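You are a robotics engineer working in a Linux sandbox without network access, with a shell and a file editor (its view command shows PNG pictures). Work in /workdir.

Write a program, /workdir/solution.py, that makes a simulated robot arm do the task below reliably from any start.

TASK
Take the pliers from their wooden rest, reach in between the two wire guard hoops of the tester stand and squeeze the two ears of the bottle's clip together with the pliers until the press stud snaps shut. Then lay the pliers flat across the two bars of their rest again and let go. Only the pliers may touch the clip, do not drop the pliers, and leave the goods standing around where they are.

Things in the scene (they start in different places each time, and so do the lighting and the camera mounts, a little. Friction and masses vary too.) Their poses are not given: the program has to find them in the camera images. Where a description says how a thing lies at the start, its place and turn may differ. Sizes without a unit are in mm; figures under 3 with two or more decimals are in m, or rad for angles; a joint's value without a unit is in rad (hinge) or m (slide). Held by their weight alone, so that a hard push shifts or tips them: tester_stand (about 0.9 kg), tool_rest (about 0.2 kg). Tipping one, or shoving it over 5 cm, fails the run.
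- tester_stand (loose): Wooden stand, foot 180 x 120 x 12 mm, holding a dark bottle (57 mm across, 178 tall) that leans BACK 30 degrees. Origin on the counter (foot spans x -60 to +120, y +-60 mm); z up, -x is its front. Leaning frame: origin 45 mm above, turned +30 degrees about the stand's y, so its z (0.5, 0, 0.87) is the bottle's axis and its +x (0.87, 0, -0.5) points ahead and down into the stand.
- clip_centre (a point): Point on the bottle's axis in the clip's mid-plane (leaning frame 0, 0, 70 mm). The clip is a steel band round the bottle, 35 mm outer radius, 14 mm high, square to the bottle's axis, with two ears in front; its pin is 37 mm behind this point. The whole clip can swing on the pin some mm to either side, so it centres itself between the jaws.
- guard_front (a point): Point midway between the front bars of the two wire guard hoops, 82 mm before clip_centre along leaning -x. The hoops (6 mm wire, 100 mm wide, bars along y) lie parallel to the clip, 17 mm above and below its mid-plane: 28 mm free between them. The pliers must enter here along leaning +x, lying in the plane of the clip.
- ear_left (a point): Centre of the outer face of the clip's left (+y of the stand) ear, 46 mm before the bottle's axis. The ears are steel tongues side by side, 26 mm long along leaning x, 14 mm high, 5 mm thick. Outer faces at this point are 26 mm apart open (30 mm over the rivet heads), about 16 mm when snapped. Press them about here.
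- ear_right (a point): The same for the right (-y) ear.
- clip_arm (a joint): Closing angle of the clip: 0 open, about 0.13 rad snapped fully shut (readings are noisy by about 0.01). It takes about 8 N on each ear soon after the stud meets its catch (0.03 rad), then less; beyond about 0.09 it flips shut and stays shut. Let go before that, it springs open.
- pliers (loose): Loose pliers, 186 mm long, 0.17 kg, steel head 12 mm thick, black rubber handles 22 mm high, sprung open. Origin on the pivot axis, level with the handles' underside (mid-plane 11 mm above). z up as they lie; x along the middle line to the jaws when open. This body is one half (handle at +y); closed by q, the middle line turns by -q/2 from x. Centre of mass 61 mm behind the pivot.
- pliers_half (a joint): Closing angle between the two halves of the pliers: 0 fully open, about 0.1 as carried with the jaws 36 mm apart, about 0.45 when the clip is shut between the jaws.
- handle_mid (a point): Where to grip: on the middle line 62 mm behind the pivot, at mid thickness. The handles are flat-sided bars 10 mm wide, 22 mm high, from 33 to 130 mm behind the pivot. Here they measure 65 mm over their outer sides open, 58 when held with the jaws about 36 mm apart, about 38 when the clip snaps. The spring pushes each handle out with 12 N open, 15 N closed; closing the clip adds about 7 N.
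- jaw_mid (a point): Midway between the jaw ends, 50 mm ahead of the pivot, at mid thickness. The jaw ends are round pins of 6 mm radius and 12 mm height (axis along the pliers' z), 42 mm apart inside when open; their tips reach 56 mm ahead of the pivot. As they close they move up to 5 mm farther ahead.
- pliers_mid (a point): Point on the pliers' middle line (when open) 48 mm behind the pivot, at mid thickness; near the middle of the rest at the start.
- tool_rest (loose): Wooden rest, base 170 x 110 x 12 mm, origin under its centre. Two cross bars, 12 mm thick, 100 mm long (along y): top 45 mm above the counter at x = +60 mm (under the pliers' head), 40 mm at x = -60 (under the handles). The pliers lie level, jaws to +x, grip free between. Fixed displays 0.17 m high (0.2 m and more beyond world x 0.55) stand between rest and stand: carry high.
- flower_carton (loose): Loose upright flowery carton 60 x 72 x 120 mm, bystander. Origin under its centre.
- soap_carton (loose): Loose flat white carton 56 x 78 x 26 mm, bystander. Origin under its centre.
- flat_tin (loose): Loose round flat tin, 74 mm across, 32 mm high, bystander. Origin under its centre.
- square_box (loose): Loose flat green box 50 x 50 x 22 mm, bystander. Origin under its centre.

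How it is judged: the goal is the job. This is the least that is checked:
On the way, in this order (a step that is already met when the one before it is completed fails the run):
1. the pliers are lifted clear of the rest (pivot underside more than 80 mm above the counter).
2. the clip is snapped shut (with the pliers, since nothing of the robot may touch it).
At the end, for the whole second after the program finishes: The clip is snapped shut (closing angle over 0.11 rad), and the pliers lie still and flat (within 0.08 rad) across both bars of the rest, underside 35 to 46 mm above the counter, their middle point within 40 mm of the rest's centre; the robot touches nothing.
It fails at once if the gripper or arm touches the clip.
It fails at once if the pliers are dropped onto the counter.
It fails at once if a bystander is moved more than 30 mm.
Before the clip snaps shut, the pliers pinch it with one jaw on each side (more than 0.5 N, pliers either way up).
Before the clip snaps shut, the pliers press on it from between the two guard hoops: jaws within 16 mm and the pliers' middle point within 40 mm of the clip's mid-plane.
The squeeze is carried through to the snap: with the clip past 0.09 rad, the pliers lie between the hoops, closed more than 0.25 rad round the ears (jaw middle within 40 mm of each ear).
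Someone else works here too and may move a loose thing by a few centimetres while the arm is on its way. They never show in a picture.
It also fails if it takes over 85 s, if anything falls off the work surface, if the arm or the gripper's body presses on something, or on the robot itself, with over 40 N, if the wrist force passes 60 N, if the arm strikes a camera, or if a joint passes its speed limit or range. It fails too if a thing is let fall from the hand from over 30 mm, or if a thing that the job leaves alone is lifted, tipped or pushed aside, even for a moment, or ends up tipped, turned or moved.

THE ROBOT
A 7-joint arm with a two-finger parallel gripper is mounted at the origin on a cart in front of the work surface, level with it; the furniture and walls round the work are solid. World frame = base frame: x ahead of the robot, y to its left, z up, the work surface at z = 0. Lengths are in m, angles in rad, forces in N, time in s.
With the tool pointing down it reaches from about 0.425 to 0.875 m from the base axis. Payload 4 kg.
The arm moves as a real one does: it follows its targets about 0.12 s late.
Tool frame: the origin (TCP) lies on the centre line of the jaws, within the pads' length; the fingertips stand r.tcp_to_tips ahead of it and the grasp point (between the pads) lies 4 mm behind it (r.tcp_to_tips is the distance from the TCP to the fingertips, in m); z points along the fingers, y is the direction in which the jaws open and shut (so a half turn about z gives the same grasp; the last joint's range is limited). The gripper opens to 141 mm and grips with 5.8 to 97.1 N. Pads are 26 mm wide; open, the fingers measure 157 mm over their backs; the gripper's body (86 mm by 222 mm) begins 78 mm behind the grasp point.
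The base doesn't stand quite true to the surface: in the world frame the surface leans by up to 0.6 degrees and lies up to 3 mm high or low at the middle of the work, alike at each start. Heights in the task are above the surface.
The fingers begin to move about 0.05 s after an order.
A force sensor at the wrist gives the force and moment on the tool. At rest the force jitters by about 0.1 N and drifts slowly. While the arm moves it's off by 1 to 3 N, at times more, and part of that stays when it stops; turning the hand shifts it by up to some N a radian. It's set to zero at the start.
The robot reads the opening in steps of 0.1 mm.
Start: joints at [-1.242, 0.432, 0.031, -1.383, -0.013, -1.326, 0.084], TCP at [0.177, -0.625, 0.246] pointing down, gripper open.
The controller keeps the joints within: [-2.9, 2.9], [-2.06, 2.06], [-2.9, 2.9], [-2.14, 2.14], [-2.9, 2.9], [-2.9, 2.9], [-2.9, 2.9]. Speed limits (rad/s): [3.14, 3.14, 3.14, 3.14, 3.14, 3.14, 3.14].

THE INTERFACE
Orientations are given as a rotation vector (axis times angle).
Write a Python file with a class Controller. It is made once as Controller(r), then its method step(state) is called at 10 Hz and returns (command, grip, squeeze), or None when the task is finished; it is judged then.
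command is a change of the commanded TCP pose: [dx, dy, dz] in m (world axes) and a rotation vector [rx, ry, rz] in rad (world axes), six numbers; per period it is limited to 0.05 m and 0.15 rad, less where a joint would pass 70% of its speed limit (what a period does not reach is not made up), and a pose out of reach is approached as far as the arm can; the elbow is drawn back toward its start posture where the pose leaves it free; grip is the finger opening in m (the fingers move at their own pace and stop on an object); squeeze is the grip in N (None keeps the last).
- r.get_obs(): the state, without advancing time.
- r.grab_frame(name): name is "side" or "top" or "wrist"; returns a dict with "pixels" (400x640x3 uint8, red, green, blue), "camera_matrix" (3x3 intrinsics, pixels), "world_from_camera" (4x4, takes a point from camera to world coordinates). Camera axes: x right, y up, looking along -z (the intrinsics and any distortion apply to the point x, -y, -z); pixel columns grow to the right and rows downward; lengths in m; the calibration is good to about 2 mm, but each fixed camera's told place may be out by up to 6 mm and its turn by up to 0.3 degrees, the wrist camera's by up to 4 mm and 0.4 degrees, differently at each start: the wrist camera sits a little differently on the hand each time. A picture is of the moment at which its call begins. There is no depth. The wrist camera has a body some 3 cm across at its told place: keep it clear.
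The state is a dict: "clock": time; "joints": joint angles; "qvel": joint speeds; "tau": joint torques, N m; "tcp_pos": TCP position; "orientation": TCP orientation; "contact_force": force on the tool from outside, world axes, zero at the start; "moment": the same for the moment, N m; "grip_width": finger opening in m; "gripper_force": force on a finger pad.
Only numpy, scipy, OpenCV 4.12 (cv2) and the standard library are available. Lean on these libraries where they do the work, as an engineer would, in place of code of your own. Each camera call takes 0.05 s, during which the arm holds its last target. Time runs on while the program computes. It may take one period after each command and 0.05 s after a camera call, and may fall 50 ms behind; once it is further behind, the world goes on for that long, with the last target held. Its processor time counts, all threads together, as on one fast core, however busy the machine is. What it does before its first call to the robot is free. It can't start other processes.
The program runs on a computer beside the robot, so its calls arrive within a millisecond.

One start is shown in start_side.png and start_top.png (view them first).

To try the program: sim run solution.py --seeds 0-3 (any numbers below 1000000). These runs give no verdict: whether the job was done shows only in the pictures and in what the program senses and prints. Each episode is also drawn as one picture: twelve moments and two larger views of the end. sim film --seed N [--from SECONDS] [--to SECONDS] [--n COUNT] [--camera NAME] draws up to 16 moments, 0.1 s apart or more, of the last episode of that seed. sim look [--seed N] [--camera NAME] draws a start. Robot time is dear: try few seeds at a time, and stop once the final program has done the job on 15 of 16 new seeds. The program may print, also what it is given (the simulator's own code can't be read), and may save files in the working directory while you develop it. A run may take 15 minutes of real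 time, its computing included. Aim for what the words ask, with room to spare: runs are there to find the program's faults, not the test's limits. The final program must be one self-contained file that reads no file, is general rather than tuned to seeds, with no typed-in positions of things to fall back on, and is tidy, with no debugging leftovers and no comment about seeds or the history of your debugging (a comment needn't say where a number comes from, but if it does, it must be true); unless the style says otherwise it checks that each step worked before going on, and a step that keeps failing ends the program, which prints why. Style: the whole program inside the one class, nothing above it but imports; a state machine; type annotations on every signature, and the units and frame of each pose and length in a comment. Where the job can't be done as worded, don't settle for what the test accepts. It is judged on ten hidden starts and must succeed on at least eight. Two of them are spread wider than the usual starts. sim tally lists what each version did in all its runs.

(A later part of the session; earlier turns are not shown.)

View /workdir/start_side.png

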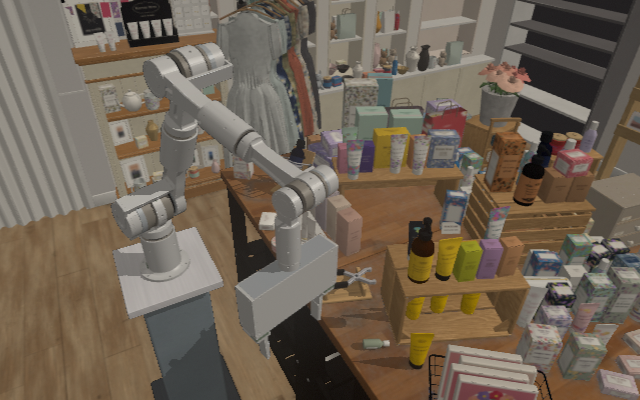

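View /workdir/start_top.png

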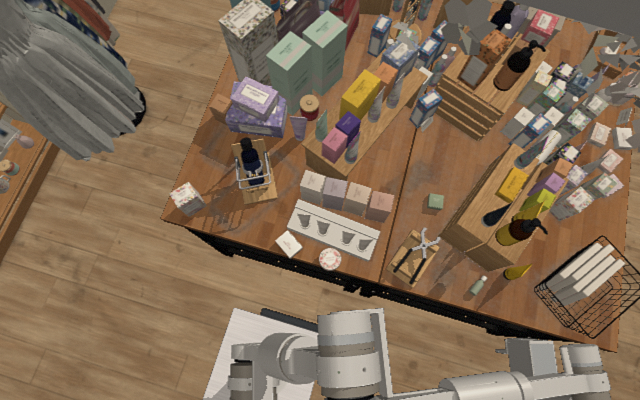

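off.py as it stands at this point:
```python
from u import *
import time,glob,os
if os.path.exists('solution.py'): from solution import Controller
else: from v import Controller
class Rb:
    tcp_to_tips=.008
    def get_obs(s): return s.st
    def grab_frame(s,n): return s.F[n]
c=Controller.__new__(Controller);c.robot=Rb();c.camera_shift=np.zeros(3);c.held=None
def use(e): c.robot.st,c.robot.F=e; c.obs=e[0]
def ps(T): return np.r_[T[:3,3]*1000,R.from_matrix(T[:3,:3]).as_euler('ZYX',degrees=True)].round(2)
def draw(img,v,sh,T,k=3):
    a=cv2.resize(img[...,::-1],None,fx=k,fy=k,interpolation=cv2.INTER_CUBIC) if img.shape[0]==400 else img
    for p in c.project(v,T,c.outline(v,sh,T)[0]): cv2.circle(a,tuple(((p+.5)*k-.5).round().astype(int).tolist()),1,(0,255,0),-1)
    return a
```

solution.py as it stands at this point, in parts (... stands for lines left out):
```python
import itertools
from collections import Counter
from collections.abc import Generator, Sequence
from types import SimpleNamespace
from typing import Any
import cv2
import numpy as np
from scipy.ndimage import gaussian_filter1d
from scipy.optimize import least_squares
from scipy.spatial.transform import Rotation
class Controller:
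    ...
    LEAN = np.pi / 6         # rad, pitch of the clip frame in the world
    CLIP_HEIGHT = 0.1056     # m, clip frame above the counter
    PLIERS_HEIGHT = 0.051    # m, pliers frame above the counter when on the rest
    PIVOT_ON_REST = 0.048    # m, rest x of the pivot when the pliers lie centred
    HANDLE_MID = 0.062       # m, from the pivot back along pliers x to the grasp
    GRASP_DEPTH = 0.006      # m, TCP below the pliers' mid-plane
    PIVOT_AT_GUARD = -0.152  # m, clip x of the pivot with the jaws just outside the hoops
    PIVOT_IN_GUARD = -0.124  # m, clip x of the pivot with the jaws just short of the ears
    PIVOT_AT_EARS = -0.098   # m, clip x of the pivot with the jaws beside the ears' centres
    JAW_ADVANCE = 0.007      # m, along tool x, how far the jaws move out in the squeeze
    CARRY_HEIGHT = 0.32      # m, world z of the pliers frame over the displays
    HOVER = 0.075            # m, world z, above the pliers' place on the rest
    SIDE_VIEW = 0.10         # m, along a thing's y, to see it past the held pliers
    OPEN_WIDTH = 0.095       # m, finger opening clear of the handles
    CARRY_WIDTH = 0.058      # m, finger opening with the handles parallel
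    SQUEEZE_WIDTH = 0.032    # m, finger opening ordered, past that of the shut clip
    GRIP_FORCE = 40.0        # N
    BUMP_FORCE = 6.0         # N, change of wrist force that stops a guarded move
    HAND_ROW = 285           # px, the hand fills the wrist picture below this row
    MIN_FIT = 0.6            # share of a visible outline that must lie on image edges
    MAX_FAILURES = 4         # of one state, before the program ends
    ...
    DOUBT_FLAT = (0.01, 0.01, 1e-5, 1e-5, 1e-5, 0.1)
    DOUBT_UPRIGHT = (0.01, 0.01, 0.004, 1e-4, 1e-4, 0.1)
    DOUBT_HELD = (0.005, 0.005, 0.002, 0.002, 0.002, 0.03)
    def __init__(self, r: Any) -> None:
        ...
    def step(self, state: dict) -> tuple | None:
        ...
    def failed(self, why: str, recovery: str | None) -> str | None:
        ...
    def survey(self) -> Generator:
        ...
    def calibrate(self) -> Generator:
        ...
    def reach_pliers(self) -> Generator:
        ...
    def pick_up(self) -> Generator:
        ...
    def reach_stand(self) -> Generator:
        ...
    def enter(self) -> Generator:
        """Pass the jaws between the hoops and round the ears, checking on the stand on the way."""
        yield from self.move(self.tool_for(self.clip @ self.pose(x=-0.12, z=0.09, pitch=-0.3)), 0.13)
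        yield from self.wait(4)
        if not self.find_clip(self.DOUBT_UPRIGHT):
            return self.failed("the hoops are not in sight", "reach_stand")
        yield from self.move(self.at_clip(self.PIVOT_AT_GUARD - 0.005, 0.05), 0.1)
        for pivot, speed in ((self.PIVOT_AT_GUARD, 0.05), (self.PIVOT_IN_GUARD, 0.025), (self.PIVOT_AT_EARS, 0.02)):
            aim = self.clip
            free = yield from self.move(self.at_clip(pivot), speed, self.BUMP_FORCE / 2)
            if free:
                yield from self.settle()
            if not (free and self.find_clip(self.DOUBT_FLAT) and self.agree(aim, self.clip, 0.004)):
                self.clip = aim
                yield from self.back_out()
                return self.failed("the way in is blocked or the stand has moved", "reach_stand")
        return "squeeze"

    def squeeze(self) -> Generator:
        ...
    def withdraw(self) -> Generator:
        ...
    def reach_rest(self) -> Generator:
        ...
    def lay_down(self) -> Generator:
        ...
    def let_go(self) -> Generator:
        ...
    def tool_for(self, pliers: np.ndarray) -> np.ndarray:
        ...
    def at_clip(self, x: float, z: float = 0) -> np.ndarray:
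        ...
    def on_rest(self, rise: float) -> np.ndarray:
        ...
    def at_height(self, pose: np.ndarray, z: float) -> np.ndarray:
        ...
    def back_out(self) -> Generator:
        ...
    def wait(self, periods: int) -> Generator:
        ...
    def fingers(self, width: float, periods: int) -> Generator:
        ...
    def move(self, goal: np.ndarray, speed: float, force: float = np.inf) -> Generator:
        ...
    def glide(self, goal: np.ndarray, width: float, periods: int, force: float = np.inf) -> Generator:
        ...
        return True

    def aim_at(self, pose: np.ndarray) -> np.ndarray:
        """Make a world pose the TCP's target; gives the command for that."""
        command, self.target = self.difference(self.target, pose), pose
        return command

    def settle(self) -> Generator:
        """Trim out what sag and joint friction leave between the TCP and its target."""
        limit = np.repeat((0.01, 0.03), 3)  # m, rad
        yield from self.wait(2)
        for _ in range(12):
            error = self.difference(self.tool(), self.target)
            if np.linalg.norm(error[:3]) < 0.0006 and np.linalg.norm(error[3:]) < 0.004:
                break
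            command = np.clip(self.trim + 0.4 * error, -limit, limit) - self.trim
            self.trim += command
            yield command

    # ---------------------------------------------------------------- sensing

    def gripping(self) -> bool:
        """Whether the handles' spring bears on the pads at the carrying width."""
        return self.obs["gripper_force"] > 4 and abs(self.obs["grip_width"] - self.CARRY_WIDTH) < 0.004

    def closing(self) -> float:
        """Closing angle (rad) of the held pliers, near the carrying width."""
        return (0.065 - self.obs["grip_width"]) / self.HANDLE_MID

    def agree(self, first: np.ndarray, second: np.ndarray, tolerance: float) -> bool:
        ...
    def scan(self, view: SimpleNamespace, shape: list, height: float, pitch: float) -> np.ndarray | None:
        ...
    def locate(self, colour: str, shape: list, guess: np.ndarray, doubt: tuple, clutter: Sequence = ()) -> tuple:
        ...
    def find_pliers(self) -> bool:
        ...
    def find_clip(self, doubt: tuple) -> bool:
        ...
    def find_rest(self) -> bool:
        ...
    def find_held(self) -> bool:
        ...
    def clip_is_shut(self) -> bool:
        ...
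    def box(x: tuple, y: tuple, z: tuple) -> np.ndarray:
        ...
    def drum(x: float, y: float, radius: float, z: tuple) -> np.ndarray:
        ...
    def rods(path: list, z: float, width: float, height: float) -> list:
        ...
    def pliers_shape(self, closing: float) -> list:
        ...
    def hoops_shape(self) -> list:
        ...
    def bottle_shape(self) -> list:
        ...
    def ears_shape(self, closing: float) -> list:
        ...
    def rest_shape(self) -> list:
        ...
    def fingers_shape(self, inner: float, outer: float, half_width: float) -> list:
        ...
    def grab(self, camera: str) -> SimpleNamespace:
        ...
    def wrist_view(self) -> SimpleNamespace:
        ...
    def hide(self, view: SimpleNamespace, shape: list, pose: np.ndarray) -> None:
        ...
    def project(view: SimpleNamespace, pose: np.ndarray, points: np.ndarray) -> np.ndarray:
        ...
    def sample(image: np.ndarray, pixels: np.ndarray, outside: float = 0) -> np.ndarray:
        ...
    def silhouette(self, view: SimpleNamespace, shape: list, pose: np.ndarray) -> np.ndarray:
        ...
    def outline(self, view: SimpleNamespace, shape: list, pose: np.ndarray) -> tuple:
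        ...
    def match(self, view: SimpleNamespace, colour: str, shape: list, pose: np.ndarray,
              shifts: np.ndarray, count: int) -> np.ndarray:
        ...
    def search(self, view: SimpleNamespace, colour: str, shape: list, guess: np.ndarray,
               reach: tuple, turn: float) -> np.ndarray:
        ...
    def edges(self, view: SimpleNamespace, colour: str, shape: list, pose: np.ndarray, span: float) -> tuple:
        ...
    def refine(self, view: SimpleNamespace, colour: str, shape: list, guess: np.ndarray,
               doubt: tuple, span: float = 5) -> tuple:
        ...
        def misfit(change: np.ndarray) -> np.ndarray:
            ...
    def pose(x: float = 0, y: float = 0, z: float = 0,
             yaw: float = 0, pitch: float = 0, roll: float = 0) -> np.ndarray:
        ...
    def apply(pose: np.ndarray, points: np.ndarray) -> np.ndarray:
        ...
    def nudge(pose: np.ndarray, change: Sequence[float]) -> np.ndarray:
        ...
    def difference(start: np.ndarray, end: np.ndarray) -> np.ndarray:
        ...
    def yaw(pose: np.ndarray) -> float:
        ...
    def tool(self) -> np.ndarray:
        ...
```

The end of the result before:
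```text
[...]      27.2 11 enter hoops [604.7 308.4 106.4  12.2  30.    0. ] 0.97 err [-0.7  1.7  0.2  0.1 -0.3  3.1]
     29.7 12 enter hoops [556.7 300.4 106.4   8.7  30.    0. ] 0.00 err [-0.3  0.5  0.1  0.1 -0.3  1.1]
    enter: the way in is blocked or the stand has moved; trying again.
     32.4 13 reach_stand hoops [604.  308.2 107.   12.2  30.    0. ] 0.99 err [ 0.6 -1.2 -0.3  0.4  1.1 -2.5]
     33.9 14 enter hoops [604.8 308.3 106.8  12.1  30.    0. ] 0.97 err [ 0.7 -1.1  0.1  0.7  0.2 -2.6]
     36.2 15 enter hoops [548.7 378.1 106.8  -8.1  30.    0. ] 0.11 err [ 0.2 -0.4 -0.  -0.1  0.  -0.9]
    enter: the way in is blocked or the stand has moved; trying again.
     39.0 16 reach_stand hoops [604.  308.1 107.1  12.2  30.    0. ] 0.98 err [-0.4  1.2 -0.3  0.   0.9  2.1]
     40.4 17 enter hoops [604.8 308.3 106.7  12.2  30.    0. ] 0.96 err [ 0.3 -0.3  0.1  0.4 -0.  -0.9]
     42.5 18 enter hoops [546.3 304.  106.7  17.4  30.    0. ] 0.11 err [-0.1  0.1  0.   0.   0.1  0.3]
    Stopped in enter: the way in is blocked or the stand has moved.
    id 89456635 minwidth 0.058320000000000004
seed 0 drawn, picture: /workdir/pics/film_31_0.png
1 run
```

```bash
cd /workdir; cat > show.py <<'E'
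from off import *
import sys
L,tr,fits=pickle.load(open(f'd/r_{sys.argv[1]}.pkl','rb'));I=[]
for i in map(int,sys.argv[2:]):
    use(L[i]);n=list(L[i][1])[0];a=cv2.resize(L[i][1][n]['pixels'][...,::-1],None,fx=2,fy=2,interpolation=cv2.INTER_CUBIC)
    for k,nm,T,q,h,cs,*_ in fits:
        if k==i:
            c.camera_shift=cs;v=c.grab(n)
            sh={'pliers':c.pliers_shape(c.closing() if h is not None else 0),'hoops':c.hoops_shape(),'stand':c.hoops_shape(),'rest':c.rest_shape(),'fing':c.fingers_shape(0,8,13)}[nm];a=draw(a,v,sh,T,2)
    a=a[:620,330:970].copy();cv2.putText(a,str(i),(5,610),0,1,(0,0,255),2);I.append(a)
while len(I)%3:I.append(I[0]*0)
cv2.imwrite('a.png',np.vstack([np.hstack(I[i:i+3]) for i in range(0,len(I),3)]))
E
python3 show.py 89456635 1 5 6 7 8 9
python3 -c "
from off import *
L,tr,f=pickle.load(open('d/r_89456635.pkl','rb'))
for st,s,T,w in tr[25:200]:
  c.obs=st;print('%.2f'%st['clock'],s,(T[:3,3]*1e3).round(),(c.difference(T,c.tool())*1e3).round(1),st['contact_force'].round(1),'%.1f %.1f %.1f'%(w*1e3,st['grip_width']*1e3,st['gripper_force']))
"
```

View /workdir/a.png

```text
5.89 calibrate [ 418. -393.  315.] [-19.7 -20.6   3.3  -2.5  -2.4 -68.4] [-1.  -1.4  1. ] 95.0 95.0 0.0
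5.99 calibrate [ 436. -375.  315.] [-16.8 -17.4   3.2  -2.4  -2.5 -59.1] [0.4 0.6 0.3] 95.0 95.0 0.0
6.09 calibrate [ 452. -360.  315.] [-14.2 -13.7   3.6  -2.5  -3.5 -49.3] [-0.1  0.6 -0.1] 95.0 95.0 0.0
6.19 calibrate [ 466. -347.  314.] [-13.2 -10.7   4.   -3.4  -3.3 -41.1] [-1.1 -0.2  0.5] 95.0 95.0 0.0
6.29 calibrate [ 476. -337.  314.] [-11.4  -8.6   3.4  -2.7  -2.2 -33.5] [-1.8 -0.7  0.4] 95.0 95.0 0.0
6.39 calibrate [ 484. -330.  314.] [ -8.3  -7.5   3.1  -3.1  -3.4 -25.6] [-0.9 -0.2 -0.2] 95.0 95.0 0.0
6.49 calibrate [ 489. -325.  314.] [ -4.9  -5.6   2.7  -3.1  -4.1 -16.5] [-1.6 -0.1 -0.8] 95.0 95.0 0.0
6.59 calibrate [ 491. -324.  314.] [-1.  -2.1  2.4 -2.3 -3.6 -3.9] [-0.6  0.4 -0.5] 95.0 95.0 0.0
6.74 reach_pliers [ 488. -322.  314.] [ 2.7 -2.9  2.3 -3.4 -1.9 -0.6] [-1.3  0.  -0.2] 95.0 95.0 0.0
6.84 reach_pliers [ 485. -320.  314.] [ 4.1 -4.9  2.  -2.6 -1.5 -3. ] [ 0.3 -0.9 -0. ] 95.0 95.0 0.0
6.94 reach_pliers [ 485. -320.  312.] [ 0.3 -4.1  3.6 -0.8  1.1 -2.9] [-1.3 -0.2  0.5] 95.0 95.0 0.0
7.04 reach_pliers [ 485. -320.  305.] [-1.9 -4.4  7.9 -0.2  2.  -4.6] [-1.1 -0.5  0.8] 95.0 95.0 0.0
7.14 reach_pliers [ 485. -320.  295.] [-2.3 -5.5 13.2 -3.9 -2.4 -7. ] [-1.2 -0.2  1.4] 95.0 95.0 0.0
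7.24 reach_pliers [ 485. -320.  282.] [-2.5 -4.  17.9 -4.5 -2.6 -5. ] [-1.9  0.7  0.5] 95.0 95.0 0.0
7.34 reach_pliers [ 485. -320.  267.] [-0.6 -1.9 19.3 -3.5 -3.5 -0.4] [-0.3 -0.8  0.5] 95.0 95.0 0.0
7.44 reach_pliers [ 485. -320.  253.] [ 1.4  0.5 18.9 -1.8 -3.6  4.8] [-1.2  1.2 -0.3] 95.0 95.0 0.0
7.54 reach_pliers [ 485. -320.  240.] [ 2.5  2.1 17.5 -1.5 -3.5  8.2] [-0.9  0.6 -0.3] 95.0 95.0 0.0
7.64 reach_pliers [ 485. -320.  230.] [ 2.9  2.9 14.7 -1.4 -2.9  9.6] [-1.2 -0.3 -0.5] 95.0 95.0 0.0
7.74 reach_pliers [ 485. -320.  223.] [ 2.3  2.  10.7 -1.3 -2.4  7.8] [-1.4  0.1 -0.4] 95.0 95.0 0.0
7.84 reach_pliers [ 485. -320.  221.] [ 1.   0.1  6.  -1.4 -2.   3.9] [-0.9 -0.1 -0.4] 95.0 95.0 0.0
7.94 reach_pliers [ 485. -320.  221.] [-0.4 -2.2  3.1 -1.7 -2.1 -0.7] [-1.3  0.  -0.2] 95.0 95.0 0.0
8.04 reach_pliers [ 485. -320.  221.] [-1.8 -4.4  2.4 -2.9 -2.1 -5. ] [-1.5 -0.3  0.1] 95.0 95.0 0.0
8.14 reach_pliers [ 485. -320.  221.] [-2.  -3.5  1.9 -2.2 -1.  -4.1] [-1.7 -0.7  0.3] 95.0 95.0 0.0
8.24 reach_pliers [ 485. -320.  221.] [ 0.1 -0.2  1.1 -0.4 -0.8  1.6] [-1.5 -0.7  0.4] 95.0 95.0 0.0
8.34 reach_pliers [ 485. -320.  221.] [ 2.9  3.6  0.1  0.5 -1.6  8.3] [-1.3 -0.6  0.6] 95.0 95.0 0.0
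8.44 reach_pliers [ 485. -320.  221.] [ 4.2  6.1 -0.5  1.5 -1.5 12. ] [-0.6  1.3  0.1] 95.0 95.0 0.0
8.54 reach_pliers [ 485. -320.  221.] [ 2.3  2.9 -1.  -0.3 -1.2  6.2] [-0.6 -0.3 -0.2] 95.0 95.0 0.0
8.64 reach_pliers [ 485. -320.  221.] [-0.1 -0.4 -0.8 -0.7 -0.3 -0.8] [-1.3 -0.9 -0.2] 95.0 95.0 0.0
8.74 reach_pliers [ 485. -320.  221.] [-2.5 -3.9 -0.1 -0.7  0.3 -7.9] [-0.7 -0.3  0.1] 95.0 95.0 0.0
8.84 reach_pliers [ 485. -320.  221.] [ -4.6  -6.8   0.6  -1.9   1.1 -13.8] [-1.7 -0.7 -0. ] 95.0 95.0 0.0
8.94 reach_pliers [ 485. -320.  221.] [ -3.9  -5.3   0.9  -1.4   1.7 -11. ] [-2.1 -1.2 -0.1] 95.0 95.0 0.0
9.04 reach_pliers [ 485. -320.  221.] [0.5 0.7 0.6 1.3 0.4 1.3] [-1.8 -1.1  0.5] 95.0 95.0 0.0
9.14 reach_pliers [ 485. -320.  221.] [ 4.9  7.3  0.3  2.5 -0.3 14.7] [-0.7 -0.1  0.5] 95.0 95.0 0.0
9.24 reach_pliers [ 485. -320.  221.] [ 4.3  6.9  0.1  2.6  0.1 13.8] [-1.2 -0.  -0.2] 95.0 95.0 0.0
9.39 reach_pliers [ 486. -321.  221.] [-0.1  1.9  0.1  0.8  1.4  3.3] [-1.8 -0.1  0.1] 95.0 95.0 0.0
9.49 reach_pliers [ 486. -321.  219.] [-1.7 -1.9  1.5 -0.6  0.8 -3.7] [-1.8 -0.9  0.1] 95.0 95.0 0.0
9.59 reach_pliers [ 486. -321.  214.] [-1.1 -1.7  5.1 -0.   0.8 -3.2] [-1.1 -0.9  0.6] 95.0 95.0 0.0
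9.69 reach_pliers [ 486. -321.  206.] [ 1.5 -0.9  9.6 -1.1 -2.6 -0.1] [-0.7 -0.3  0.8] 95.0 95.0 0.0
9.79 reach_pliers [ 486. -321.  196.] [ 3.  -0.4 12.  -2.5 -5.3  1.6] [-1.1 -0.   0.6] 95.0 95.0 0.0
9.89 reach_pliers [ 486. -321.  184.] [ 2.2  0.3 13.6 -1.3 -3.   2. ] [-2.  -0.4  0.2] 95.0 95.0 0.0
9.99 reach_pliers [ 486. -321.  170.] [ 1.5  0.4 14.8 -0.7 -1.7  1.6] [-1.9  0.8 -0.3] 95.0 95.0 0.0
10.09 reach_pliers [ 486. -321.  156.] [ 0.9  0.2 15.5 -0.3 -0.9  0.9] [-0.8 -0.2  0.4] 95.0 95.0 0.0
10.19 reach_pliers [ 486. -321.  141.] [ 0.4 -0.1 15.6 -0.  -0.4 -0. ] [-1.4  0.7  0.4] 95.0 95.0 0.0
10.29 reach_pliers [ 486. -321.  127.] [-0.1 -0.7 14.9  0.1 -0.2 -1.3] [-1.2 -0.7  0.2] 95.0 95.0 0.0
10.39 reach_pliers [ 486. -321.  115.] [-0.1 -0.5 13.6  0.2  0.  -1. ] [-1.1  0.1 -0.8] 95.0 95.0 0.0
10.49 reach_pliers [ 486. -321.  105.] [ 0.1 -0.1 11.6  0.3  0.1 -0.2] [-1.  -0.9 -0.3] 95.0 95.0 0.0
10.59 reach_pliers [ 486. -321.   97.] [0.2 0.2 9.  0.3 0.2 0.3] [-1.  -0.1  0. ] 95.0 95.0 0.0
10.69 reach_pliers [ 486. -321.   92.] [0.3 0.4 6.  0.3 0.2 0.6] [-0.7 -0.4  0.2] 95.0 95.0 0.0
10.79 reach_pliers [ 486. -321.   90.] [0.3 0.5 2.7 0.3 0.2 0.8] [-1.9 -0.8 -0.3] 95.0 95.0 0.0
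10.89 reach_pliers [ 486. -321.   90.] [ 0.4  0.5  0.6  0.1 -0.1  0.9] [-1.1 -0.4  0.1] 95.0 95.0 0.0
10.99 reach_pliers [ 486. -321.   90.] [ 0.5  0.4  0.2 -0.1 -0.3  0.9] [-1.3 -0.1 -0.2] 95.0 95.0 0.0
11.09 reach_pliers [ 486. -321.   90.] [ 0.3  0.5  0.1  0.  -0.1  0.9] [-1.1 -0.2 -0. ] 95.0 95.0 0.0
11.24 reach_pliers [ 486. -322.   90.] [-0.4  1.7 -0.3  0.4  0.6  1.1] [-1.1 -0.1 -0.2] 95.0 95.0 0.0
11.34 reach_pliers [ 486. -322.   89.] [-1.2  1.2  0.1  1.1  2.   0.6] [-1.4 -0.2 -0.3] 95.0 95.0 0.0
11.44 reach_pliers [ 486. -322.   86.] [-1.2  0.9  2.4  1.3  2.4  0.3] [-1.4 -0.6 -0.3] 95.0 95.0 0.0
11.54 reach_pliers [ 486. -322.   80.] [ 0.2  0.2  5.4 -0.  -0.1  0.4] [-1.1 -0.5 -0.2] 95.0 95.0 0.0
11.64 reach_pliers [ 486. -322.   74.] [ 1.8 -0.6  7.7 -1.6 -2.9  0.6] [-1.  -1.   1.4] 95.0 95.0 0.0
11.74 reach_pliers [ 486. -322.   66.] [ 1.4 -0.3  8.1 -0.9 -1.8  0.5] [-0.9 -1.3  0.2] 95.0 95.0 0.0
11.84 reach_pliers [ 486. -322.   60.] [ 0.8 -0.1  7.5 -0.3 -0.9  0.5] [-1.5 -0.9  0.1] 95.0 95.0 0.0
11.94 reach_pliers [ 486. -322.   54.] [ 0.5  0.1  6.2  0.  -0.3  0.5] [-0.7 -0.2 -0.2] 95.0 95.0 0.0
12.04 reach_pliers [ 486. -322.   51.] [0.3 0.2 4.2 0.2 0.1 0.5] [-1.3 -0.4 -0.4] 95.0 95.0 0.0
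12.14 reach_pliers [ 486. -322.   50.] [0.2 0.3 1.9 0.3 0.2 0.5] [-1.  -0.3 -0.6] 95.0 95.0 0.0
12.24 reach_pliers [ 486. -322.   50.] [0.2 0.3 0.3 0.2 0.1 0.5] [-1.2 -0.1 -0.3] 95.0 95.0 0.0
12.34 reach_pliers [ 486. -322.   50.] [ 0.2  0.2  0.1 -0.  -0.1  0.5] [-1.2 -0.2 -0. ] 95.0 95.0 0.0
12.49 pick_up [ 486. -322.   50.] [ 0.1  0.3 -0.   0.1  0.1  0.5] [-1.2 -0.   0.3] 91.3 92.9 0.0
12.59 pick_up [ 486. -322.   50.] [-0.   0.4 -0.1  0.2  0.3  0.5] [-1.4  0.  -0. ] 82.5 88.4 0.0
12.69 pick_up [ 486. -322.   50.] [-0.2  0.5 -0.3  0.3  0.5  0.4] [-1.3 -0.2  0. ] 73.7 80.2 0.0
12.79 pick_up [ 486. -322.   50.] [-0.3  0.5 -0.4  0.5  0.7  0.5] [-1.   0.1  0.1] 70.0 72.4 0.0
12.89 pick_up [ 486. -322.   50.] [-0.5  0.6 -0.5  0.6  0.9  0.5] [-1.2 -0.3  0.1] 69.5 69.9 0.0
12.99 pick_up [ 486. -322.   50.] [-0.6  0.5 -0.5  0.4  1.1  1.8] [-0.9 -1.3  0.2] 68.2 68.7 0.3
13.09 pick_up [ 486. -322.   50.] [-0.9  0.4 -0.5  0.3  1.3  3.3] [-0.9 -0.7  0.4] 66.3 67.1 6.7
13.19 pick_up [ 486. -322.   50.] [-1.   0.5 -0.5  0.6  1.5  2.5] [-1.3 -0.5  0.9] 64.0 65.2 10.8
13.29 pick_up [ 486. -322.   50.] [-0.9  0.6 -0.5  0.8  1.7  2.2] [-1.6 -0.7  0.1] 61.7 62.9 10.7
13.39 pick_up [ 486. -322.   50.] [-0.6  0.6 -0.5  0.9  1.4  1.7] [-1.2 -0.7 -0.5] 59.8 60.9 10.7
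13.49 pick_up [ 486. -322.   50.] [-0.3  0.8 -0.5  1.   1.   1.3] [-1.7 -0.3 -1.3] 58.5 59.3 11.7
13.59 pick_up [ 486. -322.   50.] [-0.1  0.9 -0.5  1.1  0.8  1. ] [-1.3 -0.2 -1.8] 58.0 58.5 12.0
13.69 pick_up [ 486. -322.   50.] [ 0.   0.7 -0.4  0.8  0.6  0.6] [-1.1 -0.1 -1.5] 58.0 58.3 12.1
13.79 pick_up [ 486. -322.   50.] [ 0.1  0.5 -0.2  0.5  0.4  0. ] [-1.4 -0.4 -1.8] 58.0 58.3 12.1
13.89 pick_up [ 486. -322.   50.] [ 0.1  0.4 -0.2  0.3  0.2 -0.2] [-1.1 -0.1 -1.9] 58.0 58.3 12.1
13.99 pick_up [ 486. -322.   51.] [ 0.2  0.3 -1.5  0.1 -0.1 -0. ] [-1.4 -0.2 -1.4] 58.0 58.3 12.1
14.09 pick_up [ 486. -322.   56.] [ 0.6  0.1 -5.4  0.  -0.   0.1] [-1.  -0.5 -1.9] 58.0 58.3 12.1
14.19 pick_up [ 486. -322.   63.] [-0.5  0.7 -9.9  2.2  3.7  0.2] [-1.4 -0.3 -2.7] 58.0 58.3 12.1
14.29 pick_up [ 486. -322.   72.] [ -0.6   0.7 -11.6   2.2   3.8   0.2] [-1.   0.1 -2.2] 58.0 58.3 12.1
14.39 pick_up [ 486. -322.   82.] [ -0.1   0.4 -12.1   1.1   2.    0.3] [-1.  -0.7 -2.1] 58.0 58.3 12.1
14.49 pick_up [ 486. -322.   92.] [  0.2   0.2 -12.    0.5   0.8   0.3] [-1.1  0.1 -1.7] 58.0 58.3 12.1
14.59 pick_up [ 486. -322.  103.] [  0.3   0.2 -11.4   0.2   0.    0.4] [-0.9 -0.  -2.1] 58.0 58.3 12.1
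14.69 pick_up [ 486. -322.  112.] [  0.4   0.2 -10.    0.1  -0.4   0.4] [-1.2 -0.4 -1.7] 58.0 58.3 12.1
14.79 pick_up [ 486. -322.  119.] [ 0.4  0.3 -8.   0.1 -0.7  0.4] [-1.1 -0.5 -1.2] 58.0 58.3 12.1
14.89 pick_up [ 486. -322.  123.] [ 0.4  0.3 -5.4  0.2 -0.8  0.5] [-1.3 -0.7 -1.5] 58.0 58.3 12.1
14.99 pick_up [ 486. -322.  125.] [ 0.4  0.3 -2.4  0.2 -0.7  0.5] [-1.2 -0.3 -1.3] 58.0 58.3 12.1
15.09 pick_up [ 486. -322.  125.] [ 0.3  0.4 -0.5  0.4 -0.4  0.4] [-1.4 -0.2 -1.3] 58.0 58.3 12.1
15.19 pick_up [ 486. -322.  125.] [ 0.1  0.4 -0.3  0.5  0.1  0.4] [-1.2 -0.1 -1.8] 58.0 58.3 12.1
15.29 pick_up [ 486. -322.  125.] [ 0.1  0.4 -0.2  0.4  0.2  0.4] [-1.4 -0.1 -1.8] 58.0 58.3 12.1
15.44 pick_up [ 486. -322.  128.] [ 0.   0.4 -3.1  0.4  0.5  0.3] [-1.2 -0.5 -2.3] 58.0 58.3 12.1
15.54 pick_up [ 486. -322.  138.] [-0.2  0.5 -9.3  1.   1.2  0.3] [-1.4 -0.6 -3. ] 58.0 58.3 12.1
15.64 pick_up [ 486. -322.  153.] [ -0.1   0.6 -15.6   1.2   1.1   0.4] [-0.3 -0.8 -3.1] 58.0 58.3 12.1
15.74 pick_up [ 486. -322.  173.] [  0.2   0.6 -20.7   1.3   0.2   0.6] [-0.1 -0.3 -2.2] 58.0 58.3 12.1
15.84 pick_up [ 486. -322.  197.] [  0.3   0.6 -24.6   1.2  -0.3   0.2] [-0.6  0.4 -2.7] 58.0 58.3 12.1
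15.94 pick_up [ 486. -322.  222.] [  0.3   0.4 -26.8   0.6  -0.6  -0. ] [-0.9  0.  -2.4] 58.0 58.3 12.1
16.04 pick_up [ 486. -322.  248.] [  0.1  -0.1 -27.1  -0.1  -0.8  -0.6] [-0.6 -1.3 -1.5] 58.0 58.3 12.1
16.14 pick_up [ 486. -322.  271.] [  0.2  -0.  -25.6  -0.3  -1.3  -0.5] [-0.4 -0.2 -1.9] 58.0 58.3 12.1
16.24 pick_up [ 486. -322.  291.] [  0.2   0.  -22.3  -0.5  -1.8  -0.4] [-0.6 -0.9 -1.7] 58.0 58.3 12.1
16.34 pick_up [ 486. -322.  307.] [  0.2   0.  -17.4  -0.8  -2.1  -0.3] [-0.5 -1.  -1.2] 58.0 58.3 12.1
16.44 pick_up [ 486. -322.  317.] [  0.2   0.  -11.3  -1.   -2.4  -0.3] [-2.  -1.1 -1. ] 58.0 58.3 12.1
16.54 pick_up [ 486. -322.  320.] [ 0.2  0.1 -4.7 -1.  -2.1 -0. ] [-1.4 -0.2 -0.8] 58.0 58.3 12.1
16.64 reach_stand [ 486. -320.  320.] [-0.  -1.6 -0.8 -0.6 -1.1 -1.4] [-1.4 -0.4 -1.2] 58.0 58.3 12.1
16.74 reach_stand [ 487. -313.  320.] [-0.4 -6.6  0.3 -0.5 -1.  -6.2] [-1.7 -0.9 -2.5] 58.0 58.3 12.1
16.84 reach_stand [ 488. -302.  320.] [ -0.3 -12.    1.9  -1.8  -2.5 -10.8] [-0.9 -1.  -1.3] 58.0 58.3 12.1
16.94 reach_stand [ 489. -288.  320.] [ -1.  -15.7   1.4  -0.5  -0.9 -14.1] [-1.3 -1.7 -2.2] 58.0 58.3 12.1
17.04 reach_stand [ 490. -269.  320.] [ -1.3 -19.4   0.9  -0.1  -0.6 -16.8] [-1.3 -1.9 -1. ] 58.0 58.3 12.1
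17.14 reach_stand [ 492. -247.  319.] [ -1.5 -22.7   0.7   0.1  -0.4 -19.4] [-0.8 -0.1 -1.3] 58.0 58.3 12.1
17.24 reach_stand [ 494. -222.  319.] [ -1.7 -25.8   0.6   0.2  -0.4 -21.9] [-1.2 -1.6 -1.6] 58.0 58.3 12.1
17.34 reach_stand [ 496. -194.  319.] [ -1.8 -28.7   0.7   0.3  -0.4 -24.5] [-1.3 -1.4 -2.5] 58.0 58.3 12.1
17.44 reach_stand [ 499. -164.  319.] [ -2.  -31.1   0.8   0.3  -0.6 -27.1] [-1.5 -1.5 -3.3] 58.0 58.3 12.1
17.54 reach_stand [ 501. -133.  318.] [ -2.1 -33.    0.9   0.3  -0.7 -29.4] [-1.1  0.3 -2.9] 58.0 58.3 12.1
17.64 reach_stand [ 504. -100.  318.] [ -2.2 -34.3   1.    0.4  -0.8 -31.3] [-0.2  0.4 -2.5] 58.0 58.3 12.1
17.74 reach_stand [507. -67. 318.] [ -2.3 -35.1   1.    0.5  -0.9 -32.8] [-2.3 -1.1 -1.8] 58.0 58.3 12.1
17.84 reach_stand [510. -34. 317.] [ -2.3 -35.2   1.    0.5  -0.9 -33.7] [-0.8 -0.1 -1.5] 58.0 58.3 12.1
17.94 reach_stand [512.  -1. 317.] [ -2.4 -34.7   1.1   0.6  -0.9 -34. ] [-1.6  0.5 -0.9] 58.0 58.3 12.1
18.04 reach_stand [515.  31. 317.] [ -2.4 -33.6   1.1   0.6  -1.3 -33.7] [-1.2 -0.5 -1.8] 58.0 58.3 12.1
18.14 reach_stand [517.  61. 316.] [ -4.  -31.8   1.4  -0.1  -1.6 -31.9] [-3.2 -1.2 -1.4] 58.0 58.3 12.1
18.24 reach_stand [520.  88. 316.] [ -6.1 -28.4   1.   -1.2   1.8 -26.7] [-2.7 -1.8 -2.9] 58.0 58.3 12.1
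18.34 reach_stand [522. 114. 316.] [ -6.  -23.7   1.1   0.    0.3 -20.7] [-1.8  0.4 -0.9] 58.0 58.3 12.1
18.44 reach_stand [523. 136. 316.] [ -4.6 -20.7   1.2   0.5  -3.7 -18.7] [-1.7  0.6 -1.5] 58.0 58.3 12.1
18.54 reach_stand [525. 154. 316.] [ -4.7 -17.    1.1   0.7  -3.3 -15.7] [-2.1 -0.  -1.2] 58.0 58.3 12.1
18.64 reach_stand [526. 169. 315.] [ -4.4 -13.1   1.1   0.8  -2.8 -11. ] [-2.1  0.8 -1.8] 58.0 58.3 12.1
18.74 reach_stand [527. 180. 315.] [-3.1 -9.9  0.8  0.6 -2.1 -7.8] [-1.4 -0.4 -0.9] 58.0 58.3 12.1
18.84 reach_stand [528. 186. 315.] [-1.9 -6.1  0.4  0.4 -1.2 -4.2] [-1.7  0.2 -2.2] 58.0 58.3 12.1
18.94 reach_stand [528. 188. 315.] [-1.2 -1.   0.1  1.1 -0.4  0.7] [-1.1  0.4 -1.8] 58.0 58.3 12.1
19.04 reach_stand [528. 188. 315.] [-0.4  0.6 -0.   0.1 -0.2  1.3] [-1.5 -0.6 -1.9] 58.0 58.3 12.1
19.14 reach_stand [528. 188. 315.] [ 0.3 -0.2 -0.  -1.4 -0.6 -0.9] [-1.7 -0.9 -1.8] 58.0 58.3 12.1
19.24 reach_stand [528. 188. 315.] [ 0.7 -1.2  0.1 -2.  -0.9 -1.7] [-1.8 -0.4 -1.7] 58.0 58.3 12.1
19.34 reach_stand [528. 188. 315.] [ 1.  -1.9  0.  -1.3 -0.6 -3.3] [-1.6 -0.7 -2.2] 58.0 58.3 12.1
19.49 enter [527. 191. 314.] [ 2.5 -5.6  1.3 -0.2 -5.  -7.3] [-0.8 -1.1 -1.6] 58.0 58.3 12.1
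19.59 enter [524. 197. 309.] [  4.1 -11.8   4.2  -0.7 -13.3  -9.6] [-0.5 -2.4 -1.4] 58.0 58.3 12.1
19.69 enter [519. 208. 303.] [  4.9 -13.4   6.7   2.6 -20.9  -6.8] [-1.5 -1.3 -1.9] 58.0 58.3 12.1
19.79 enter [512. 221. 294.] [  8.2 -15.2   8.6   6.7 -33.6  -6.9] [-0.6 -0.9 -1.6] 58.0 58.3 12.1
19.89 enter [506. 235. 285.] [  8.5 -16.2   9.7   7.6 -36.7  -5.4] [-2.2 -1.7 -1.6] 58.0 58.3 12.1
19.99 enter [499. 250. 275.] [  8.2 -15.5   9.8   8.2 -37.   -3.4] [-0.8 -0.9 -1.5] 58.0 58.3 12.1
20.09 enter [493. 263. 267.] [  7.2 -13.4   8.9   8.  -33.9  -1.1] [-0.6 -1.4 -2.2] 58.0 58.3 12.1
20.19 enter [488. 273. 260.] [  5.1  -8.8   7.2   8.1 -27.3   3.5] [-1.5 -0.  -1. ] 58.0 58.3 12.1
20.29 enter [484. 280. 256.] [  1.8  -2.9   4.8   5.8 -18.7   9.1] [-1.3 -0.3 -1.7] 58.0 58.3 12.1
20.39 enter [483. 282. 255.] [-0.3  1.3  2.   3.7 -8.1  9.6] [-0.9 -0.4 -1.7] 58.0 58.3 12.1
20.49 enter [483. 282. 255.] [-1.1  3.   0.3  2.  -1.4  7.6] [-1.7 -0.2 -2.1] 58.0 58.3 12.1
20.59 enter [483. 282. 255.] [-0.5  1.8  0.2  0.6 -0.4  3.3] [-0.7 -0.8 -1.7] 58.0 58.3 12.1
20.69 enter [483. 282. 255.] [ 0.4  0.3  0.2  0.3 -0.5 -0.4] [-0.9 -0.7 -1.5] 58.0 58.3 12.1
20.79 enter [483. 282. 255.] [ 1.2 -1.3  0.2  0.2 -0.4 -3.4] [-1.5 -0.9 -1.5] 58.0 58.3 12.1
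20.94 enter [481. 282. 255.] [  4.   -3.3   0.2   1.4 -12.5  -7.6] [-1.5 -1.4 -1.5] 58.0 58.3 12.1
21.04 enter [475. 280. 255.] [  7.3  -2.    0.1   6.4 -37.   -6.5] [-1.6 -1.2 -1.2] 58.0 58.3 12.1
21.14 enter [466. 278. 255.] [  9.5   1.   -0.2  12.1 -58.1  -2.3] [-1.1 -0.2 -1. ] 58.0 58.3 12.1
21.24 enter [456. 276. 256.] [  9.9   3.9  -0.6  15.2 -68.9   2.7] [-0.4 -1.  -1.1] 58.0 58.3 12.1
21.34 enter [447. 274. 256.] [  8.4   5.7  -0.8  14.6 -66.4   6.5] [-1.  -0.9 -1.1] 58.0 58.3 12.1
21.44 enter [441. 273. 257.] [  6.1   5.3  -1.   11.4 -50.8   6.9] [-1.9 -0.6 -1.1] 58.0 58.3 12.1
21.54 enter [439. 273. 257.] [  3.    3.2  -1.    5.8 -25.1   4.6] [-1.9 -0.4 -1.4] 58.0 58.3 12.1
21.64 enter [439. 272. 256.] [ 1.8  0.6  0.1  1.7 -6.3 -0.1] [-1.1  0.3 -1.3] 58.0 58.3 12.1
21.74 enter [437. 272. 253.] [ 3.1 -1.1  2.6 -0.4 -3.1 -4. ] [-0.9 -1.1 -1.4] 58.0 58.3 12.0
21.84 enter [436. 272. 249.] [ 3.9 -0.5  5.9  0.4 -1.8 -2.8] [-0.7 -0.6  0.2] 58.0 58.3 12.1
21.94 enter [433. 271. 243.] [ 3.8  0.9  6.6  1.4 -0.5 -0.3] [-0.8 -0.3 -0.2] 58.0 58.3 12.1
22.04 enter [430. 271. 237.] [2.9 2.7 6.6 2.4 1.3 3.5] [-1.2 -0.4 -0.8] 58.0 58.3 12.0
22.14 enter [427. 270. 231.] [2.3 3.3 6.4 1.1 2.1 5.4] [-0.8 -0.4 -1.2] 58.0 58.3 12.1
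22.24 enter [425. 269. 224.] [1.8 3.4 5.9 0.2 2.5 6. ] [-1.8 -0.6 -0.9] 58.0 58.3 12.0
22.34 enter [422. 269. 219.] [ 1.5  3.1  5.  -0.3  2.7  5.5] [-1.2 -0.3 -1.5] 58.0 58.3 12.0
22.44 enter [420. 269. 215.] [ 1.5  2.   3.7 -0.7  2.6  3.6] [-1.5 -0.4 -1.5] 58.0 58.3 12.0
22.54 enter [419. 268. 212.] [ 1.4  0.9  2.2 -0.8  2.4  1.3] [-1.3 -0.8 -1.7] 58.0 58.3 12.0
22.64 enter [419. 268. 211.] [ 1.1 -0.2  0.8 -0.5  1.7 -1. ] [-1.8 -0.9 -1.4] 58.0 58.3 12.0
22.74 enter [419. 268. 211.] [ 1.3 -1.2 -0.1 -0.1  0.9 -3.1] [-1.3 -0.8 -1.1] 58.0 58.3 12.0
22.84 enter [419. 268. 211.] [ 1.7 -2.1 -0.1 -0.3 -0.  -5.1] [-0.4 -0.9 -1.3] 58.0 58.3 12.0
22.94 enter [419. 268. 211.] [ 1.  -1.3 -0.1 -0.1  0.1 -2.9] [-1.4 -0.7 -1. ] 58.0 58.3 12.1
23.04 enter [419. 268. 211.] [-0.1  0.5 -0.   0.6  0.3  0.7] [-1.3 -0.8 -1. ] 58.0 58.3 12.0
23.19 enter [417. 268. 212.] [ 0.8  2.2 -1.   0.8  0.   3.6] [-1.4 -0.5 -1.5] 58.0 58.3 12.0
23.29 enter [412. 267. 215.] [ 3.2  2.5 -2.4  0.6 -0.2  3.3] [-0.9 -0.3 -1.4] 58.0 58.3 12.0
23.39 enter [410. 266. 216.] [ 2.   2.3 -1.5  1.  -0.7  3.6] [-1.5 -0.5 -1.2] 58.0 58.3 12.1
23.49 enter [412. 267. 218.] [-1.   2.1 -2.1  1.7 -1.8  4. ] [-1.3 -0.2 -0.9] 58.0 58.3 12.1
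23.59 enter [415. 267. 224.] [-5.4  1.1 -6.7 -0.2  1.2  5.3] [-1.3 -1.1 -2.6] 58.0 58.3 12.1
23.69 enter [420. 268. 233.] [-7.8  1.2 -8.8  0.8  0.8  7.1] [-3.  -1.  -1.9] 58.0 58.3 12.0
```

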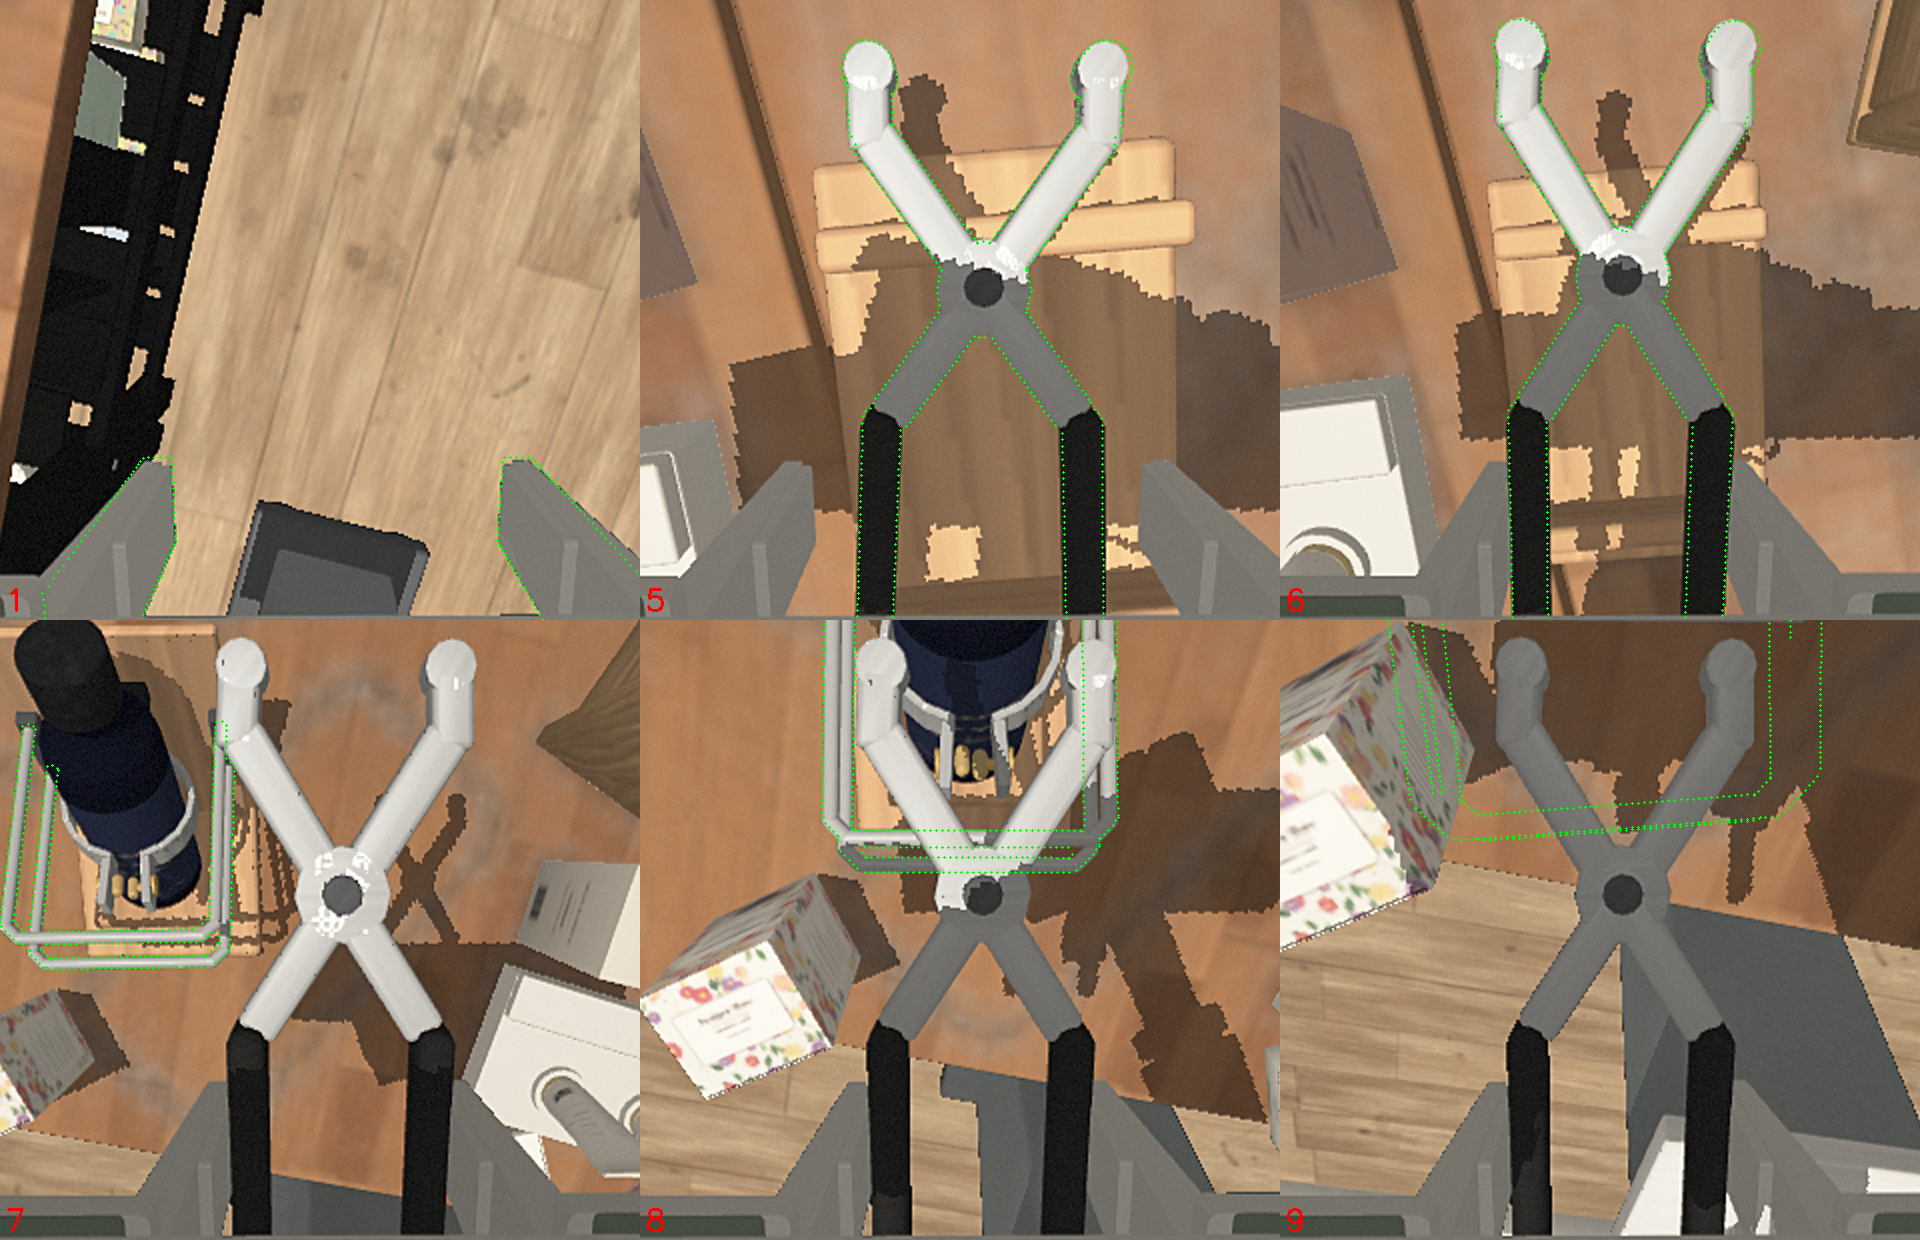

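```bash
cd /workdir; python3 - <<'E'
import re
s=open('solution.py').read()
a=s.index("    def settle(");b=s.index("    # ---------------------------------------------------------------- sensing")
s=s[:a]+'''    def settle(self) -> Generator:
        """Wait, 1.5 s at most, until the TCP has stayed on its target for three periods."""
        calm = 0
        for _ in range(15):
            yield from self.wait(1)
            calm = calm + 1 if self.agree(self.tool(), self.target, 0.0013) else 0
            if calm == 3:
                break

'''+s[b:]
s=re.sub(r"        self.trim = .*\n","",s)
s=s.replace("return (0.065 - self.obs[\"grip_width\"]) / self.HANDLE_MID","return 0.1 * (0.065 - self.obs[\"grip_width\"]) / (0.065 - self.CARRY_WIDTH)")
s=s.replace("PIVOT_IN_GUARD = -0.124  # m, clip x of the pivot with the jaws just short of the ears","PIVOT_IN_GUARD = -0.126  # m, clip x of the pivot with the jaws between the hoops, short of the ears")
a=s.index("        for pivot, speed in");b=s.index("                self.clip = aim")
s=s[:a]+'''        free = yield from self.move(self.at_clip(self.PIVOT_AT_GUARD), 0.05, self.BUMP_FORCE)
        yield from self.wait(2)
        for pivot in (self.PIVOT_IN_GUARD, self.PIVOT_AT_EARS):
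            aim = self.clip
            free = free and (yield from self.move(self.at_clip(pivot), 0.018, self.BUMP_FORCE / 2))
            yield from self.settle()
            if not (free and self.find_clip(self.DOUBT_FLAT) and self.agree(aim, self.clip, 0.004)):
'''+s[b:]
open('solution.py','w').write(s)
E
cat solution.py dbg.txt > dev.py; sim run dev.py --seeds 0
```

```text
seed 0: stopped at 85.00 s: out of time (85.0 s, 3.35 s of it while the program computed)
  peaks (forces smoothed over 0.04 s; joint_speed as a share of its limit): {'wrist_N': 4.0, 'joint_speed': 0.18}
  printed:
      0.1 0 survey pliers [ 550.9 -337.7   51.   -13.2   -0.    -0. ] 0.98 err [-0. -0.  0. -0.  0.  0.]
      0.1 0 survey stand [611.4 306.7 105.6  11.1  30.   -0. ] 0.91 err [-0. -0.  0. -0.  0.  0.]
      3.7 1 calibrate fing [-1.3  0.5 -0.8 -0.  -0.   0. ] 0.97 err [-0. -0.  0. -0.  0.  0.]
      6.6 2 reach_pliers pliers [ 545.8 -333.5   56.7  -12.8    0.    -0. ] 0.99 err [-1.  -2.1  2.4 -2.3 -3.6 -3.9]
      9.3 3 reach_pliers pliers [ 546.1 -334.4   56.9  -12.8    0.    -0. ] 0.99 err [ 0.4 -1.2  2.2 -1.9 -2.3  1.4]
     12.3 4 reach_pliers pliers [ 546.4 -335.7   55.8  -12.9    0.     0. ] 0.99 err [ 0.5 -1.2  2.2 -2.1 -2.6  1.5]
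     14.8 5 reach_pliers pliers [ 546.5 -336.    55.2  -12.9    0.     0. ] 0.97 err [ 0.1 -1.   2.  -1.7 -1.9  1.5]
     17.8 6 pick_up held [  63.3    0.1   -0.7    0.1   -0.  -179.9] 0.80 err [ 0.3 -1.   2.1 -1.6 -1.9  1.4]
     21.8 7 reach_stand hoops [603.8 308.2 106.8  12.1  30.   -0. ] 0.99 err [ 1.2 -3.3  2.3 -2.2 -3.4 -2.1]
     23.3 8 enter hoops [604.7 308.2 106.8  12.1  30.    0. ] 0.99 err [ 1.4 -2.7  2.5 -0.3 -3.2 -2.1]
     28.3 9 enter hoops [605.6 307.7 106.8  11.7  30.    0. ] 0.80 err [ 0.4 -1.1  2.3  0.2 -2.7  2. ]
     31.5 10 enter hoops [605.7 307.8 106.8  11.9  30.    0. ] 0.90 err [ 0.4 -1.1  2.3  0.2 -2.6  2.1]
    ears 0.40 12
    ears 0.41 22
     39.0 12 squeeze held [ 63.8   0.4  -0.8  -0.4  -0.1 179.9] 0.71 err [ 0.7 -1.8  2.2  0.2 -2.8  0.4]
    squeeze: the clip is still open; trying again.
     40.1 13 enter hoops [604.7 308.4 106.5  12.2  30.    0. ] 0.99 err [-0.5  0.8  2.  -0.7 -2.   5.1]
     45.2 14 enter hoops [605.5 307.8 106.5  11.8  30.    0. ] 0.81 err [ 0.6 -1.   2.2  0.3 -2.8  2. ]
     48.3 15 enter hoops [605.5 307.8 106.5  11.9  30.    0. ] 0.90 err [ 0.6 -1.   2.2  0.2 -2.6  2. ]
    ears 0.42 11
    ears 0.42 20
     55.8 17 squeeze held [ 63.9   0.4  -1.1  -0.5  -0.2 179.8] 0.72 err [ 0.7 -1.9  2.2  0.2 -2.8  0.3]
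    squeeze: the clip is still open; trying again.
     57.0 18 enter hoops [604.5 308.4 106.4  12.2  30.    0. ] 0.96 err [-0.5  0.7  2.  -0.8 -2.   4.7]
     62.0 19 enter hoops [605.3 307.7 106.4  11.7  30.    0. ] 0.81 err [ 0.7 -1.   2.2  0.5 -3.1  1.9]
     65.2 20 enter hoops [605.3 307.7 106.4  11.9  30.    0. ] 0.89 err [ 0.6 -1.   2.2  0.2 -2.6  2. ]
    ears 0.42 11
    ears 0.42 21
     72.8 22 squeeze held [ 63.9   0.4  -1.   -0.4  -0.3 179.8] 0.72 err [ 0.7 -1.9  2.2  0.2 -2.8  0.3]
    squeeze: the clip is still open; trying again.
     73.9 23 enter hoops [604.4 308.3 106.4  12.2  30.    0. ] 0.98 err [-0.4  0.5  2.  -0.7 -2.   4.8]
     79.0 24 enter hoops [605.2 307.6 106.4  11.7  30.    0. ] 0.80 err [ 0.6 -1.   2.2  0.4 -3.1  1.9]
     82.1 25 enter hoops [605.1 307.7 106.4  11.9  30.    0. ] 0.90 err [ 0.6 -1.   2.2  0.2 -2.6  2. ]
seed 0 drawn, picture: /workdir/pics/film_32_0.png
1 run
```

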